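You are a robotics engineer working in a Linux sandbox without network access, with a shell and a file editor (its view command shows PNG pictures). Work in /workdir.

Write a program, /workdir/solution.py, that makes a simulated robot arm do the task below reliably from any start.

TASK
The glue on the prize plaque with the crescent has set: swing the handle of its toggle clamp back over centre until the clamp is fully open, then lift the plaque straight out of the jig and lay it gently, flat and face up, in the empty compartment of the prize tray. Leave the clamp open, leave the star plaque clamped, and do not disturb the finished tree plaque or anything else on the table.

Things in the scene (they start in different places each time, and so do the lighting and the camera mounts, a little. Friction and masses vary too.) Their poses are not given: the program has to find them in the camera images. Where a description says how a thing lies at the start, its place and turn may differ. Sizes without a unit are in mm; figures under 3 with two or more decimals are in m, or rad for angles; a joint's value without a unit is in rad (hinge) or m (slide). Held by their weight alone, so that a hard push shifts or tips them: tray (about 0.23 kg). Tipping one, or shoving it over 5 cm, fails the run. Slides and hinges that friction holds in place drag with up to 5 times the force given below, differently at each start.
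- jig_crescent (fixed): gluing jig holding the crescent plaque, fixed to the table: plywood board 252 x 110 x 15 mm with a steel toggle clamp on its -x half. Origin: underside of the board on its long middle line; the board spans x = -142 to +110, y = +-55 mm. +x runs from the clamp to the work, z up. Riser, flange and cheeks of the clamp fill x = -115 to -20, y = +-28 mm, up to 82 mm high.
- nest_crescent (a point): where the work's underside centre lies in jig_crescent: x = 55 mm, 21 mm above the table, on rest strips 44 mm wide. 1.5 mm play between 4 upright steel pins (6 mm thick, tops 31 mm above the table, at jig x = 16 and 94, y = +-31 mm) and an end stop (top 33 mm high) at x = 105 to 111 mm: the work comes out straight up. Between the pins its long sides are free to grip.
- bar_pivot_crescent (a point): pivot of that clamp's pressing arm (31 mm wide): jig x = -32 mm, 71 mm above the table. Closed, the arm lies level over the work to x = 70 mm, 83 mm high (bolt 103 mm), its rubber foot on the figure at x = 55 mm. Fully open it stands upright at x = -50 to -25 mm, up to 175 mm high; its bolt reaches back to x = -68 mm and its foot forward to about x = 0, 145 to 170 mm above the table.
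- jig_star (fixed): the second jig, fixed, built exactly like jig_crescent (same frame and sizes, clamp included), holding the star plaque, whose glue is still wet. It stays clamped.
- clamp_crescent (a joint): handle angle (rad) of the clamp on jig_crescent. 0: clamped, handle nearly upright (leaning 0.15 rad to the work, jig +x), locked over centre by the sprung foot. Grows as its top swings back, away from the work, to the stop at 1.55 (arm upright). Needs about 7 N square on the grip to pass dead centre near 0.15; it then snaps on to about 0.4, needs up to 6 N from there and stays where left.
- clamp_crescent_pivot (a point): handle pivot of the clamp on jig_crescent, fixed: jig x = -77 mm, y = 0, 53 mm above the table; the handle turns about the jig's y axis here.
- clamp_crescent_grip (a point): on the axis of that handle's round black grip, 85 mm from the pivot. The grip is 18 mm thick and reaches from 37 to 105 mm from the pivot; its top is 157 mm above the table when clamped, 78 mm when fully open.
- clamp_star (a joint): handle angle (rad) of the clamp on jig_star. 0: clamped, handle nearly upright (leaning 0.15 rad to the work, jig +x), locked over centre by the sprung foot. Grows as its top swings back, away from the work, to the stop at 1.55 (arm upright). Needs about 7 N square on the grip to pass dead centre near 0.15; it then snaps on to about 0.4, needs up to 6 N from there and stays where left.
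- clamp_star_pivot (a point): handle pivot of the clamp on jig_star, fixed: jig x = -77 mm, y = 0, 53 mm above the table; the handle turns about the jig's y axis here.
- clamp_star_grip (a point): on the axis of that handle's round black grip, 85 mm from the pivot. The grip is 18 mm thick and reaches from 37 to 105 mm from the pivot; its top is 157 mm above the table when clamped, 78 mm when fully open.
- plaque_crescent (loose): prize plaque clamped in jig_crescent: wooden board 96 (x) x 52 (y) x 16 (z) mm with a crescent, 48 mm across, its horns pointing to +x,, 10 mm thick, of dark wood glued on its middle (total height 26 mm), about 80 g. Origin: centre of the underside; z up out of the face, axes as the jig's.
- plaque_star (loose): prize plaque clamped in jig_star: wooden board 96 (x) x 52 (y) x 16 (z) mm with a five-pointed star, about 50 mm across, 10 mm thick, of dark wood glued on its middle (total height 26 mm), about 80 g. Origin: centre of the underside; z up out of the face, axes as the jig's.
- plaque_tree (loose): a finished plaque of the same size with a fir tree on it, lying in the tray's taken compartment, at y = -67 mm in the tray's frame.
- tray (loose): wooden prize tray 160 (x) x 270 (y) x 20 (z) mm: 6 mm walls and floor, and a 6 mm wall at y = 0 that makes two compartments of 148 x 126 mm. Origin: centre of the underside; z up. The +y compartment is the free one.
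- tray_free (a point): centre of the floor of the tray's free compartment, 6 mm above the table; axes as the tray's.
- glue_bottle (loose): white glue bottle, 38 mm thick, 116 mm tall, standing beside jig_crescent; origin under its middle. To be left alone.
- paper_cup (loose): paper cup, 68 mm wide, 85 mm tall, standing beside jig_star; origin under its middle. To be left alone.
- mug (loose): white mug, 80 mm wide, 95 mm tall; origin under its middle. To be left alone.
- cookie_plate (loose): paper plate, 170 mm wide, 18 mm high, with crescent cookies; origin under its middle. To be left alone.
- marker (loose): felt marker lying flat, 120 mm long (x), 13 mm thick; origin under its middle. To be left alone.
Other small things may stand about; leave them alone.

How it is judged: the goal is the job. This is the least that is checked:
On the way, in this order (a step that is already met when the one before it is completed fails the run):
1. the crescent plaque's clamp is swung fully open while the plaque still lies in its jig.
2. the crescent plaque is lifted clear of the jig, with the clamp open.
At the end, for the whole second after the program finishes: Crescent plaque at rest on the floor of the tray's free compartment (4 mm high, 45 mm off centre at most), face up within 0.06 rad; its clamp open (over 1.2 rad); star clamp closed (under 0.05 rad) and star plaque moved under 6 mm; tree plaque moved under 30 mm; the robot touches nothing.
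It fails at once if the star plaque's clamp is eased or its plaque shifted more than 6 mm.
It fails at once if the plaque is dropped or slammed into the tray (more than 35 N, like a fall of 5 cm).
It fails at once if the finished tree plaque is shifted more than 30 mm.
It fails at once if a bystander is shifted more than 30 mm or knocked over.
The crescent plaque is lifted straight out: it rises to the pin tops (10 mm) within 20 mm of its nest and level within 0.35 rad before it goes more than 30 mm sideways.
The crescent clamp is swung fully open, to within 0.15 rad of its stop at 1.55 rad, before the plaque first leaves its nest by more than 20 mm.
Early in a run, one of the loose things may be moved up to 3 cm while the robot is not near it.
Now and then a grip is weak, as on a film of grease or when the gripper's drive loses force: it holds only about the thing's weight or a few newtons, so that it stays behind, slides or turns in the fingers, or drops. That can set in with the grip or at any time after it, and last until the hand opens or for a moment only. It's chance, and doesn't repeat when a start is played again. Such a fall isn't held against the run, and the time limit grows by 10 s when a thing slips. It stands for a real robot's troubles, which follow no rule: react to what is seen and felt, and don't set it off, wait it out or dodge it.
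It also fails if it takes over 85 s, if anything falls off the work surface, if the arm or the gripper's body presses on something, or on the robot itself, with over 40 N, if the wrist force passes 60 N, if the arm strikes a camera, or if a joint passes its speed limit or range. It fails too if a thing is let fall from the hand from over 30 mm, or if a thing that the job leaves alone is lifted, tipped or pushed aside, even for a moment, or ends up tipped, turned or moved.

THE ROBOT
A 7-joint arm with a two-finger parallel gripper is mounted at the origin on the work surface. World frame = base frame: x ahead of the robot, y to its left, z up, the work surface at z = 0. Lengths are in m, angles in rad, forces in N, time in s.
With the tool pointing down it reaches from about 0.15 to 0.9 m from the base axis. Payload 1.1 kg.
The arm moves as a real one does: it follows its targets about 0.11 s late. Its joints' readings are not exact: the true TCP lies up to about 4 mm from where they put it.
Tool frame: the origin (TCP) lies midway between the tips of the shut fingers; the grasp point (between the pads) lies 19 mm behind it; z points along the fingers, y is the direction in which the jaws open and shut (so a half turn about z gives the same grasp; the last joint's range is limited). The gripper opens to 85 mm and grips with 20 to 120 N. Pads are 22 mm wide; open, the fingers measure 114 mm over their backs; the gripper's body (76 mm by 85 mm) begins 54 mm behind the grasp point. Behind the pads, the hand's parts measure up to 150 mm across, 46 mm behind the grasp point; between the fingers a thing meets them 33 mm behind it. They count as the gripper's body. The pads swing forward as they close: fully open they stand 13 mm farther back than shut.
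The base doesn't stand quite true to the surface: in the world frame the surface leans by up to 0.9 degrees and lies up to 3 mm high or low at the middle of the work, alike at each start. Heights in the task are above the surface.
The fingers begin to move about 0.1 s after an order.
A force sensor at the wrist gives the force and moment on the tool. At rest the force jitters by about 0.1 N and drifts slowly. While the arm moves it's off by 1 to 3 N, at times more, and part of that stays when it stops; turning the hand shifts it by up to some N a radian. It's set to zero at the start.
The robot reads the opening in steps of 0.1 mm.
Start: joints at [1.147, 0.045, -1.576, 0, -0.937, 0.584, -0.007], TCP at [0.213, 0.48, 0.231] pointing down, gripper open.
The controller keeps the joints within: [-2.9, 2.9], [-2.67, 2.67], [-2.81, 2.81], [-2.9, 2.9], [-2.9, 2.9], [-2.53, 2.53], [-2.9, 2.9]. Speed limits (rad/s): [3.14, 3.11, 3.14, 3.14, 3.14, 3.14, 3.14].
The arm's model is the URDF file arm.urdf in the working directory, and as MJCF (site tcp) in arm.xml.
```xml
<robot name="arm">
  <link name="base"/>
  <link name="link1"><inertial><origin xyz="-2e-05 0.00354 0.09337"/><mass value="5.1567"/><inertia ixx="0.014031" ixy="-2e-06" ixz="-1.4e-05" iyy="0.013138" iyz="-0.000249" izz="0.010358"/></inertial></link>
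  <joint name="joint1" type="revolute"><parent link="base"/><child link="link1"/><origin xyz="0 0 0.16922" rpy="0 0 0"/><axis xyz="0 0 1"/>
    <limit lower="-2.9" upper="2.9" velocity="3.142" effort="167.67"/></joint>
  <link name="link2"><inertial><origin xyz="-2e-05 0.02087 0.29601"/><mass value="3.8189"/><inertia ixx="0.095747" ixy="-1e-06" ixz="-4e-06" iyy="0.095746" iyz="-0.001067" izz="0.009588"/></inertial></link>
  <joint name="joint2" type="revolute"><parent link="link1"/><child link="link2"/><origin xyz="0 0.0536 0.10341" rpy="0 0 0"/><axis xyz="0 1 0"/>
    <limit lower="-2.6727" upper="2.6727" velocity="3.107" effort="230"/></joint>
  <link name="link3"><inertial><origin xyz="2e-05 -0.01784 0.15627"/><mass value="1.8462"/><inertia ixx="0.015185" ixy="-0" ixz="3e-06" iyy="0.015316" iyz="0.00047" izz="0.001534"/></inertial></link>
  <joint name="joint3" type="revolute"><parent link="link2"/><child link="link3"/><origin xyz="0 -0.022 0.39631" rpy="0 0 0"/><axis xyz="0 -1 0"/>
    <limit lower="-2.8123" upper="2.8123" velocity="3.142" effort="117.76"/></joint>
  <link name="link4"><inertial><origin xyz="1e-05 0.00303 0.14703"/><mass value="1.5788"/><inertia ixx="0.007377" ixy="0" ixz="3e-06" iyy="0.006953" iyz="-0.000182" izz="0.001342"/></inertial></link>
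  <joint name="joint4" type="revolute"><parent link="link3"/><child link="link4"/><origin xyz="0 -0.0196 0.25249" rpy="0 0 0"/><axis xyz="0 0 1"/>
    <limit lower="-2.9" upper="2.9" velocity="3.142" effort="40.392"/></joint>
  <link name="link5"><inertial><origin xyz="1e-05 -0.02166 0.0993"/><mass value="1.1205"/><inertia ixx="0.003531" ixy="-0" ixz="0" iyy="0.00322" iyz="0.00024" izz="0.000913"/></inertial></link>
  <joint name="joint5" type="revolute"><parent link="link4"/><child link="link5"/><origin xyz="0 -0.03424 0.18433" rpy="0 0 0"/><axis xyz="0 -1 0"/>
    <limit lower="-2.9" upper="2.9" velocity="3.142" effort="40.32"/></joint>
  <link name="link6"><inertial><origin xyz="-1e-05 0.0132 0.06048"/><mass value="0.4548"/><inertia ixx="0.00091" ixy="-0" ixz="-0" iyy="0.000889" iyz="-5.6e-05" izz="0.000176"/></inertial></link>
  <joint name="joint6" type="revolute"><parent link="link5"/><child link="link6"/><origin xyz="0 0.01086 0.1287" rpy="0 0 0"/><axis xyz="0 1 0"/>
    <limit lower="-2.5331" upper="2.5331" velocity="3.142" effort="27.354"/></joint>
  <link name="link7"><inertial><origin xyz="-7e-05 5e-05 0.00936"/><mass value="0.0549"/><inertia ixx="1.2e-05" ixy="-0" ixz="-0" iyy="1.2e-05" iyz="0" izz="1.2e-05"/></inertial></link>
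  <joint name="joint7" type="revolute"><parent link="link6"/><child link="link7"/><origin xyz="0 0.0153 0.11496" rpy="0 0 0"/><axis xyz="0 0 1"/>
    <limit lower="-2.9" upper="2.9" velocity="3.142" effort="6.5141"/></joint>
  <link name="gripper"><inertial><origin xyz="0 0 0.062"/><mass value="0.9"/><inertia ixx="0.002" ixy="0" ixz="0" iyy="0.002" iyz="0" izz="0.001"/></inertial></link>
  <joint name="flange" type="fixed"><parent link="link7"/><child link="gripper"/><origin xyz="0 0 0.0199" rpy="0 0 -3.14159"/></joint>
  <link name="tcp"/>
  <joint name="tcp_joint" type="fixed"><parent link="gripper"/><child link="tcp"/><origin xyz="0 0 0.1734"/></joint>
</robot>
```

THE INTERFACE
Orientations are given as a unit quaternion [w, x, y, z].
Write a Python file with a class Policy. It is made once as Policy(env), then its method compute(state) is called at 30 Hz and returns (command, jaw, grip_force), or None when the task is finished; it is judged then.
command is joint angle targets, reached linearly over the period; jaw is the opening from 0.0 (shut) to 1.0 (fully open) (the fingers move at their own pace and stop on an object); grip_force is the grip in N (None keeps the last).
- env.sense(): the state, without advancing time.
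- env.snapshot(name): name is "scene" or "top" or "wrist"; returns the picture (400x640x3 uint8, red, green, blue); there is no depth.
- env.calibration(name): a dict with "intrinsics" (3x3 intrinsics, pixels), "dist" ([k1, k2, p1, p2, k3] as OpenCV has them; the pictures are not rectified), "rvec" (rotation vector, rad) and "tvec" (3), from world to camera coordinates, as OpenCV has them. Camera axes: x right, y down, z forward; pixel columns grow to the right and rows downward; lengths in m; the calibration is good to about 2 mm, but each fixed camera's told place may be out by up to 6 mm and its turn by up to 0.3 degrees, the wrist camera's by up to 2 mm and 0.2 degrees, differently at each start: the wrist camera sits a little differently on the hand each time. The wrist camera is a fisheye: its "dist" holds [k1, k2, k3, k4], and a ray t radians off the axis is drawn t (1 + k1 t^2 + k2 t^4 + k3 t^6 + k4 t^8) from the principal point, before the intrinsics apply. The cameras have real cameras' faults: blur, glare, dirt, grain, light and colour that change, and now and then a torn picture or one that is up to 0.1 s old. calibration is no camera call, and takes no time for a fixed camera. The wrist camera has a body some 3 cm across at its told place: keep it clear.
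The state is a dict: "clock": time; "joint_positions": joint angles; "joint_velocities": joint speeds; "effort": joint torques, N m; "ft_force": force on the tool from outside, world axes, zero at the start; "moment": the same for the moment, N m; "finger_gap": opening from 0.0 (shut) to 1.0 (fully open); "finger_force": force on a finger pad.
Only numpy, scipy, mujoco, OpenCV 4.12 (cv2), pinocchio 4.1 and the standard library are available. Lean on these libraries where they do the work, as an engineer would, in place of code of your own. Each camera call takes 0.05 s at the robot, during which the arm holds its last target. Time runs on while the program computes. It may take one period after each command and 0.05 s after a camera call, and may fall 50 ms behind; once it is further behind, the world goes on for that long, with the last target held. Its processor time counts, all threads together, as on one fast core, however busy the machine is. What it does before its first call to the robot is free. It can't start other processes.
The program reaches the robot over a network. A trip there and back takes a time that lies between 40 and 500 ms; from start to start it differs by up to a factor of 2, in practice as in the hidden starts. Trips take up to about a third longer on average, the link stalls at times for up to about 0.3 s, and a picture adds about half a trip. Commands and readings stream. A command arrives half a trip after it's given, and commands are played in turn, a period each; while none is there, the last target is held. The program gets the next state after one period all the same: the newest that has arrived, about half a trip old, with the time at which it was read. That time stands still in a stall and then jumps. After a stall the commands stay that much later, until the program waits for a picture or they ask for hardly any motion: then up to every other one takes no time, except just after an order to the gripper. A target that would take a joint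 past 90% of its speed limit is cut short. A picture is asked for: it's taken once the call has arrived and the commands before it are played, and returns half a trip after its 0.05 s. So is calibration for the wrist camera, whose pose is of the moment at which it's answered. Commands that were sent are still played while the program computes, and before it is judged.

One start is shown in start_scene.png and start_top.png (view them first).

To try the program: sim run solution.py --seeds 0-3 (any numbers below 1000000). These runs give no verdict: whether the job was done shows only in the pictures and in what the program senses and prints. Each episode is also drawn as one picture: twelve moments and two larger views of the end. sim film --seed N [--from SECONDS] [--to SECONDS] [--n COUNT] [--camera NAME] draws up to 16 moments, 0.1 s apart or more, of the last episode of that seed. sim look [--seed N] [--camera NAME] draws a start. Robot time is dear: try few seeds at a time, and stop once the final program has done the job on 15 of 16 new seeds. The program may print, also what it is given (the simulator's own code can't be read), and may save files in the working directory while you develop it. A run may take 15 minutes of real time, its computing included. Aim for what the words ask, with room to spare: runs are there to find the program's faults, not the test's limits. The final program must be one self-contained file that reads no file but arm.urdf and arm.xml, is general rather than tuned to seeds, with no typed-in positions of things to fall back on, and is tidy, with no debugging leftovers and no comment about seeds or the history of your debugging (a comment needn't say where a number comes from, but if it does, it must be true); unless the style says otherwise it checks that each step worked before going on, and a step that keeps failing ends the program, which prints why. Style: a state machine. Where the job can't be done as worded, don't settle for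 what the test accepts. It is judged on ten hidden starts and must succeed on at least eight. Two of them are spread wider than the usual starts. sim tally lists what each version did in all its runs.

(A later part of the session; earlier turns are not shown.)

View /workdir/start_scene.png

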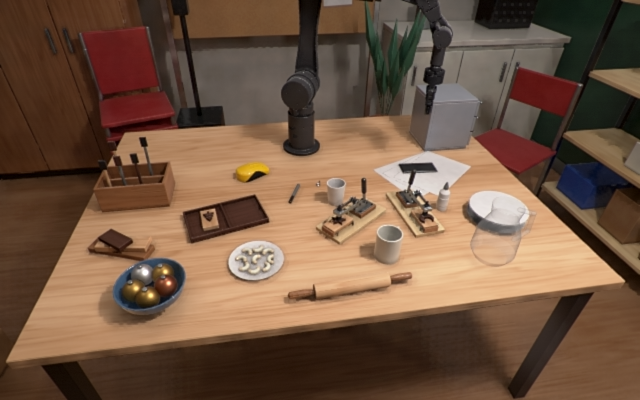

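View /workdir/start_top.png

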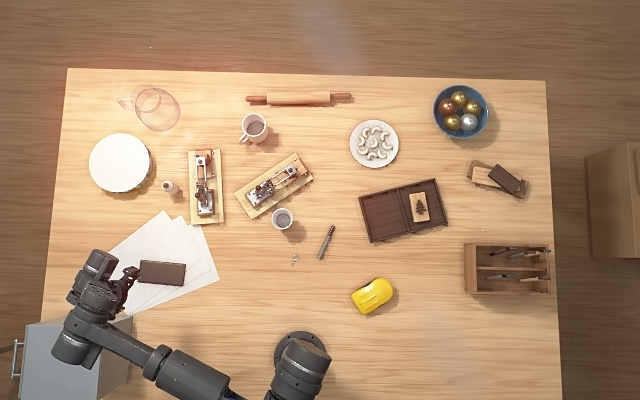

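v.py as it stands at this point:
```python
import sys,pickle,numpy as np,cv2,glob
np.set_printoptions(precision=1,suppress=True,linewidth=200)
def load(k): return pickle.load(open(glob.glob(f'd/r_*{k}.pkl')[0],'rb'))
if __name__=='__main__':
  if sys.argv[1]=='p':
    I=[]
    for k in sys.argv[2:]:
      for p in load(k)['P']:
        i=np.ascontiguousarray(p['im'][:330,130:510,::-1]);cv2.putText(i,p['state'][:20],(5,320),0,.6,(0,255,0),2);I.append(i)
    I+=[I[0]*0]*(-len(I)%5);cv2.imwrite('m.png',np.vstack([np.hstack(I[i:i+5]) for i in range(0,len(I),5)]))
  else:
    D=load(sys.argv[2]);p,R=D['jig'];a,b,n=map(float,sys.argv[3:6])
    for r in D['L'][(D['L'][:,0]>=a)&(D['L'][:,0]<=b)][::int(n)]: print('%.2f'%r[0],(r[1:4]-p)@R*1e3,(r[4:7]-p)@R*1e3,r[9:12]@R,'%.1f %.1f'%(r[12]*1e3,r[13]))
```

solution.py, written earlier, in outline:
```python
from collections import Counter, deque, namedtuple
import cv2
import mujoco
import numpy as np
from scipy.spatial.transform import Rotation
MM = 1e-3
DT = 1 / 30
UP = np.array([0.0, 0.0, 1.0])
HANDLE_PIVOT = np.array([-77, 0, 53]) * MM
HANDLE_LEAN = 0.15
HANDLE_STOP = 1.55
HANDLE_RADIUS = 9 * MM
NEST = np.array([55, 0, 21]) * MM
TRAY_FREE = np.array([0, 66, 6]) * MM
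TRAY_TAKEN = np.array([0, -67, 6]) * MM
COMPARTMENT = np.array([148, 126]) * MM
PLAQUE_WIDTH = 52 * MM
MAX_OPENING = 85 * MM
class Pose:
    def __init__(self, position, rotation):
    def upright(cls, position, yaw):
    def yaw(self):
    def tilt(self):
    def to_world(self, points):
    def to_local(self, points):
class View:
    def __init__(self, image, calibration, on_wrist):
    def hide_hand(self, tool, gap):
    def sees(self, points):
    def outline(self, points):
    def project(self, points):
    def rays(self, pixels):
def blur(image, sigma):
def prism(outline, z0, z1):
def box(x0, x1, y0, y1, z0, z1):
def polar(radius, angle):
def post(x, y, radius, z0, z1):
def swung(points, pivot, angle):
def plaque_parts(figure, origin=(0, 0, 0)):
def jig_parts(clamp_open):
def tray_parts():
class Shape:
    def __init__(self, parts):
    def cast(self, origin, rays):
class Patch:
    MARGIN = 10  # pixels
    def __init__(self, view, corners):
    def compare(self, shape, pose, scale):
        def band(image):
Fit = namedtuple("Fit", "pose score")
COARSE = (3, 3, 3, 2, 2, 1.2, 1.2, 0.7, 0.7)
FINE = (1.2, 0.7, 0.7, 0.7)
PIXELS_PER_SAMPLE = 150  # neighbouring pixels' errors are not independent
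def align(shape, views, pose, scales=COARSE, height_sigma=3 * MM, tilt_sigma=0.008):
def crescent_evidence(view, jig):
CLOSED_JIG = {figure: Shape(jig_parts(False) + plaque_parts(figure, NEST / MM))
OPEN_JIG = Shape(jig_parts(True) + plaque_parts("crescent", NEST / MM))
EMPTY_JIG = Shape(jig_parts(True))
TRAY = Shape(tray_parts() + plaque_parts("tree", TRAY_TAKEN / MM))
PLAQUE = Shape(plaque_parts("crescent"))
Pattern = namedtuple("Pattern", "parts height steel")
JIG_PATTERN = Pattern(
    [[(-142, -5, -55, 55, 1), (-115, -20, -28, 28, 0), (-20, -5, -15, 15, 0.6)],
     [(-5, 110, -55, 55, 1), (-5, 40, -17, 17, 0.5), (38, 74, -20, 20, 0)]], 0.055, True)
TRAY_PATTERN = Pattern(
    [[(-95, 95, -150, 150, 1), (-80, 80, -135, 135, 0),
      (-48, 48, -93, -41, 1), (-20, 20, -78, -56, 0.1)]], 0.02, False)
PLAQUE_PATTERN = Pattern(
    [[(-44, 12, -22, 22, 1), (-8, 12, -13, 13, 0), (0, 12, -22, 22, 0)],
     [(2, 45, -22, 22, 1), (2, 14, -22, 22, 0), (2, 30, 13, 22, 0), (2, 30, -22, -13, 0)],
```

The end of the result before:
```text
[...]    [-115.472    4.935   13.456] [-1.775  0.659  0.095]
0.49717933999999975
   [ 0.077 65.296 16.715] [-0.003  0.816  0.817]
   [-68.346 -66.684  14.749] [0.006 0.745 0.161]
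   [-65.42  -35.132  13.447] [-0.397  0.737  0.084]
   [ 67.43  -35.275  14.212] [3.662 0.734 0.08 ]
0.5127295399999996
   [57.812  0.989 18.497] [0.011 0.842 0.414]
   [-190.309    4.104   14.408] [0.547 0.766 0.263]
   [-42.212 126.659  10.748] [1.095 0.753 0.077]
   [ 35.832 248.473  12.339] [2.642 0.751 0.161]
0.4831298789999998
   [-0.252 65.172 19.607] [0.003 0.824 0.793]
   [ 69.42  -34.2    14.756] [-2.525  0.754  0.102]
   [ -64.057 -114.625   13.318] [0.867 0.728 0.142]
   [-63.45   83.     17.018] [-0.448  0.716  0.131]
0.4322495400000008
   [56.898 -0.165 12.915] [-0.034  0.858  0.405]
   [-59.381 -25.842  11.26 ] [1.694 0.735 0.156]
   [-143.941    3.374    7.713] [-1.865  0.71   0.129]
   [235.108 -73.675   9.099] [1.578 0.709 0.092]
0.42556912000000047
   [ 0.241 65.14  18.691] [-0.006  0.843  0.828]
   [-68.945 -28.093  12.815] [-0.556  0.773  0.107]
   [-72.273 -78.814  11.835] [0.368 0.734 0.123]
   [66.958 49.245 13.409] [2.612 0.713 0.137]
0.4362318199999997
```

```bash
cd /workdir; cat > f.sh <<'E'
grep -v -E "s  (survey|inspect_jig|check_clamp|locate_tray|lift|carry|lay_down|release)$|printed:|drawn" | sed 's/(forces smoothed.*limit)//'
E
sim run dev.py --seeds 6-13 | sh f.sh
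```

```text
seed 6: ran (37.35 s, 4.52 s of it while the program computed)
  peaks : {'wrist_N': 19.14, 'joint_speed': 0.52}
    d/r_1799214823909917056.pkl
      6.3 s  this jig holds the crescent (evidence 0.56)
      6.3 s  open_clamp
     17.5 s  grasp
     32.0 s  locate_plaque
       in tray [-0.0778 65.353  13.4339] tilt 0.034
     35.3 s  done: the plaque lies 1 mm from its compartment's centre
seed 7: ran (42.71 s, 4.31 s of it while the program computed)
  peaks : {'wrist_N': 20.59, 'joint_speed': 0.33}
    d/r_1799214824021240859.pkl
      6.4 s  this jig holds the crescent (evidence 0.85)
      6.4 s  open_clamp
     18.8 s  grasp
     25.1 s  the grip is weak (6 N)
     25.9 s  grasp
       in jig [55.  0. 21.] yaw 0.00 tilt 0.006 [ 0.002 -0.     0.001]
     37.4 s  locate_plaque
       in tray [-0.7712 67.0398 13.7094] tilt 0.072
     40.6 s  done: the plaque lies 1 mm from its compartment's centre
seed 8: ran (43.04 s, 4.75 s of it while the program computed)
  peaks : {'wrist_N': 27.44, 'joint_speed': 0.53}
    d/r_1799214824213548308.pkl
      6.4 s  this jig holds the star (evidence -0.34)
     11.4 s  this jig holds the crescent (evidence 0.53)
     11.4 s  open_clamp
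     22.9 s  grasp
     37.8 s  locate_plaque
       in tray [-0.4708 63.2128 17.4788] tilt 0.021
     41.0 s  done: the plaque lies 3 mm from its compartment's centre
seed 9: ran (41.23 s, 4.31 s of it while the program computed)
  peaks : {'wrist_N': 26.1, 'joint_speed': 0.3}
    d/r_1799214824177781850.pkl
      5.9 s  this jig holds the crescent (evidence 0.69)
      5.9 s  open_clamp
     18.0 s  grasp
     35.6 s  locate_plaque
       in tray [-0.6136 64.5127 16.3284] tilt 0.030
     39.1 s  done: the plaque lies 2 mm from its compartment's centre
seed 10: ran (41.78 s, 4.22 s of it while the program computed)
  peaks : {'wrist_N': 24.07, 'joint_speed': 0.38}
    d/r_1799214869419089033.pkl
      6.7 s  this jig holds the crescent (evidence 0.44)
      6.7 s  open_clamp
     19.0 s  grasp
     36.3 s  locate_plaque
       in tray [-0.4017 66.977  12.7711] tilt 0.039
     39.6 s  done: the plaque lies 1 mm from its compartment's centre
seed 11: ran (43.2 s, 4.86 s of it while the program computed)
  peaks : {'wrist_N': 18.9, 'joint_speed': 0.36}
    d/r_1799214872372088197.pkl
      6.6 s  this jig holds the star (evidence -0.10)
     11.9 s  this jig holds the crescent (evidence 0.72)
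     11.9 s  open_clamp
     22.3 s  grasp
     37.7 s  locate_plaque
       in tray [-0.2012 62.5417 12.9125] tilt 0.053
     41.0 s  done: the plaque lies 3 mm from its compartment's centre
seed 12: ran (41.77 s, 4.32 s of it while the program computed)
  peaks : {'wrist_N': 29.27, 'joint_speed': 0.41}
    d/r_1799214874791204503.pkl
      6.5 s  this jig holds the crescent (evidence 0.66)
      6.5 s  open_clamp
     19.5 s  grasp
     36.5 s  locate_plaque
       in tray [ 0.1531 63.99   16.2722] tilt 0.040
     39.7 s  done: the plaque lies 2 mm from its compartment's centre
seed 13: ran (39.01 s, 3.78 s of it while the program computed)
  peaks : {'wrist_N': 33.42, 'joint_speed': 0.5}
    d/r_1799214878322113332.pkl
      5.8 s  this jig holds the crescent (evidence 0.77)
      5.8 s  open_clamp
     17.9 s  grasp
     33.8 s  locate_plaque
       in tray [ 0.7308 64.799  14.813 ] tilt 0.059
     37.0 s  done: the plaque lies 1 mm from its compartment's centre
8 run
```

```bash
cd /workdir; cat > t5.py <<'E'
from solution import *
import pickle,glob
np.set_printoptions(precision=2,suppress=True,linewidth=200)
Ds=[pickle.load(open(f,'rb')) for f in sorted(glob.glob('d/r_*'))[8:16]]
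for g in (0,1,1.6,2.2):
  def mk(p):
    v=View(p['im'],p['cal'],True);v.hide_hand(Pose(*p['tool']),p['gap'])
    if g: v.log_image=(((p['im']/150.)**g-1)/g).astype('f4')
    return v
  out=[]
  for D in Ds:
    P=D['P'];V=[mk(p) for p in P[-2:]];L=D['L']
    pl=align(PLAQUE,V,Pose(*D['plaque']),COARSE,.03,.1);tr=align(TRAY,V,Pose(*D['tray']),COARSE[3:],.03)
    t=[t for t,s in D['S'] if s=='release'][-1];z=L[np.searchsorted(L[:,0],t),3]-.001
    J=Pose(*D['jig']);W=[mk(p) for p in P if p['state']=='inspect_jig'][-2:];j=align(CLOSED_JIG['crescent'],W,J,FINE,.01)
    n=align(PLAQUE,[mk(p) for p in P if p['state']=='check_clamp'],Pose(J.to_world(NEST),J.R),COARSE,.03,.1)
    out.append([(pl.pose.p[2]-z)*1e3,pl.pose.tilt,pl.score,(tr.pose.p[2]+.006-z)*1e3,tr.score,(j.pose.p[2]-J.p[2])*1e3,j.score,*(J.to_local(n.pose.p)-NEST)*1e3,n.score,np.mean([crescent_evidence(v,j.pose) for v in W])])
  print(g,'\n',np.mean(out,0),'\n',np.std(out,0),'\n',np.min(out,0))
E
OPENBLAS_NUM_THREADS=1 python t5.py; python v.py l 1240859 23.5 26.5 4; python v.py l 2113332 7.5 14 6
```

```text
0 
 [ 9.66  0.04  0.75  0.1   0.44  2.99  0.68 -1.07  0.41 18.32  0.44  0.66] 
 [1.59 0.02 0.04 2.54 0.05 0.85 0.03 1.25 1.12 9.1  0.04 0.12] 
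 [ 6.53  0.02  0.67 -2.73  0.35  1.26  0.6  -3.   -1.17  3.06  0.4   0.45]
1 
 [ 5.92  0.06  0.8   4.36  0.43  3.38  0.69 -0.57  0.45 17.37  0.4   0.62] 
 [0.96 0.02 0.04 2.15 0.05 0.9  0.04 1.65 0.74 8.82 0.04 0.13] 
 [ 3.98  0.03  0.72  1.53  0.35  1.72  0.61 -2.95 -0.46  2.86  0.34  0.4 ]
1.6 
 [ 3.48  0.06  0.79  7.27  0.41  3.07  0.67 -0.07  0.42 14.5   0.37  0.6 ] 
 [0.87 0.02 0.04 2.05 0.05 1.15 0.04 2.13 0.83 9.62 0.04 0.13] 
 [ 1.62  0.03  0.72  4.86  0.33  1.06  0.61 -2.86 -1.17  0.64  0.31  0.39]
2.2 
 [ 1.55  0.05  0.76 10.03  0.39  2.55  0.64  0.4   0.51 11.36  0.35  0.57] 
 [ 0.94  0.02  0.03  1.94  0.05  1.44  0.05  2.58  1.16 10.52  0.06  0.14] 
 [-0.64  0.02  0.72  7.31  0.31 -0.14  0.59 -2.78 -1.97 -2.57  0.24  0.35]
23.50 [56.8  0.2 32.8] [57.   0.  22.6] [-0.1 -1.3  0.1] 0.0 -0.0
23.63 [56.4 -0.3 24.4] [57.  0. 22.] [-1.  -0.   0.1] 0.0 -0.0
23.77 [56.5 -0.1 21.7] [57.  0. 22.] [-0.4 -0.2  0.1] 0.0 -0.0
23.90 [56.7  0.  21.6] [57.  0. 22.] [-0.5 -0.4  0.1] 0.0 -0.0
24.03 [56.7  0.  21.6] [57.  0. 22.] [-0.7 -0.3  0.1] 0.0 -0.0
24.17 [56.7  0.  21.6] [57.  0. 22.] [-0.7 -0.2  0.1] 0.0 -0.0
24.30 [56.8  0.2 21.8] [57.  0. 22.] [-3.6  7.9  0. ] 23270.0 0.1
24.43 [56.8  0.1 21.6] [57.   0.  22.6] [-0.8  0.4  0. ] 22598.1 0.1
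24.57 [56.8  0.1 21.6] [57.   0.  24.8] [-0.4 -0.4  0.1] 6369.1 0.0
24.70 [56.7  0.  21.6] [57.  0. 25.] [-0.8  0.   0.1] 5995.3 0.0
24.83 [55.7 -1.  21.5] [57.  0. 25.] [-0.6  0.5  0. ] 5948.5 0.0
24.97 [55.7 -1.1 21.9] [57.  0. 25.] [ 0.1 -0.7  0.1] 5663.7 0.0
25.10 [56.2 -0.6 23.2] [57.  0. 25.] [-0.4 -1.1  0.1] 5372.3 -0.0
25.23 [56.8  0.1 24.7] [57.   0.  23.8] [-0.4 -0.3  0.1] 52015.3 -0.0
25.37 [56.8  0.1 24.7] [57.  0. 22.] [-0.2 -0.9  0.1] 52015.6 -0.0
25.50 [56.9  0.3 24.7] [57.  0. 22.] [ 0.1 -0.7  0.1] 52037.7 0.1
25.63 [57.1  0.5 24.6] [57.  0. 22.] [-0.9 -0.7  0.1] 0.0 -0.0
25.77 [57.6  0.6 24.4] [57.  0. 22.] [-0.6  0.1  0.1] 0.0 -0.0
25.90 [57.3  0.3 23.3] [57.  0. 22.] [-0.3 -0.5  0.1] 0.0 -0.0
26.03 [57.1  0.1 22.6] [57.  0. 22.] [-0.3 -0.2  0.1] 0.0 -0.0
26.17 [57.1  0.  22.3] [57.  0. 22.] [-0.7 -0.4  0.1] 0.0 -0.0
26.30 [57.  -0.  22.2] [57.  0. 22.] [-0.5 -0.3  0.1] 0.0 -0.0
26.43 [57.  -0.  22.2] [57.  0. 22.] [-0.5 -0.2  0.1] 0.0 -0.0
7.52 [-28.3   0.4 133.6] [-30.3   0.  133.5] [0.3 0.4 0. ] 0.0 -0.0
7.72 [-28.7  -0.  133.3] [-34.1   0.  135.2] [0.5 0.6 0. ] 0.0 -0.0
7.92 [-31.5  -1.  131.6] [-40.1   0.  137.3] [0.2 0.2 0. ] 0.0 -0.0
8.12 [-36.5  -0.4 134.5] [-48.1   0.  139.5] [ 0.4 -0.   0. ] 0.0 0.0
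8.32 [-43.3   0.  138. ] [-57.9   0.  141. ] [1.  0.5 0. ] 0.0 -0.0
8.52 [-47.2   0.1 139.4] [-69.2   0.  141.3] [ -0.1 -11.1   0.1] 6712.0 -1.0
8.72 [-57.    0.1 140.9] [-81.4   0.  140. ] [-2.1 -7.3  0. ] 5684.2 -1.0
8.92 [-69.7   0.  141.5] [-93.8   0.  136.7] [-1.2 -2.2  0. ] 3354.3 -0.5
9.12 [-81.9   0.3 140.4] [-105.7    0.   131.6] [-7.8  1.4 -0. ] 4807.5 -1.1
9.32 [-91.7   0.5 138.3] [-116.6    0.   124.8] [-11.2   5.   -0.1] 7768.3 -1.5
9.52 [-103.6    0.7  133.6] [-125.8    0.   117. ] [-11.8  11.5  -0.1] 8429.3 -1.1
9.72 [-114.8    0.7  127.3] [-133.2    0.   108.7] [-12.2  18.9  -0.2] 8675.9 -0.7
9.92 [-125.3    0.6  119.4] [-138.7    0.   100.8] [-10.3  21.1  -0.2] 8530.1 -0.3
10.12 [-134.2    0.5  110.6] [-142.6    0.    93.8] [-8.1 21.9 -0.2] 8192.9 0.2
10.32 [-140.2    0.4  103. ] [-145.1    0.    88.4] [-6.4 20.1 -0.2] 7805.6 0.4
10.52 [-144.     0.4   97.3] [-146.5    0.    84.8] [-5.8 19.5 -0.2] 7488.9 0.4
10.72 [-146.2    0.4   93.4] [-147.     0.    83.3] [-4.5 17.7 -0.1] 7253.1 0.4
10.92 [-146.8    0.5   90.8] [-147.3    0.    82.3] [-4.8 17.1 -0.1] 7207.9 0.4
11.12 [-147.3    0.6   89.7] [-147.8    0.    80.8] [-5.  17.2 -0.1] 7359.8 0.3
11.32 [-147.9    0.6   88.4] [-148.2    0.    79.4] [-4.5 17.7 -0.1] 7344.3 0.4
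11.52 [-148.6    0.6   86.7] [-148.6    0.    77.9] [-4.2 17.  -0.1] 7192.5 0.5
11.72 [-149.3    0.5   85. ] [-149.     0.    76.4] [-3.9 16.7 -0.1] 7087.7 0.5
11.92 [-149.9    0.5   83.5] [-149.3    0.    74.9] [-3.5 16.4 -0.1] 6960.6 0.6
12.12 [-150.5    0.5   81.9] [-149.7    0.    73.4] [-2.7 16.3 -0.1] 6834.2 0.7
12.32 [-151.1    0.4   80.3] [-150.     0.    71.9] [-2.1 16.2 -0.1] 6694.7 0.7
12.52 [-151.6    0.4   78.7] [-150.3    0.    70.4] [-1.6 15.8 -0.1] 6540.5 0.8
12.72 [-152.1    0.4   77.2] [-150.5    0.    68.8] [-0.7 15.4 -0.1] 6370.2 0.9
12.92 [-152.6    0.3   75.5] [-150.7    0.    67.3] [-0.4 15.2 -0.1] 6247.4 1.0
13.12 [-152.7    0.5   75.1] [-152.7    0.5   75.1] [-6.1 23.4 -0.2] 10995.3 0.6
13.32 [-152.7    0.7   74.8] [-147.2    0.    82.6] [-10.6  30.1  -0.3] 14950.2 0.3
13.52 [-152.8    0.6   76.7] [-147.3    0.1   99.2] [ 0.5 -0.4  0. ] 0.0 0.0
13.72 [-149.5   -0.5   82.9] [-147.5    0.6  158.2] [ 0.6 -0.1  0. ] 0.0 0.0
13.92 [-148.9   -0.8  119. ] [-147.7    0.9  206.1] [ 0.2  0.9 -0. ] 0.0 -0.0
```

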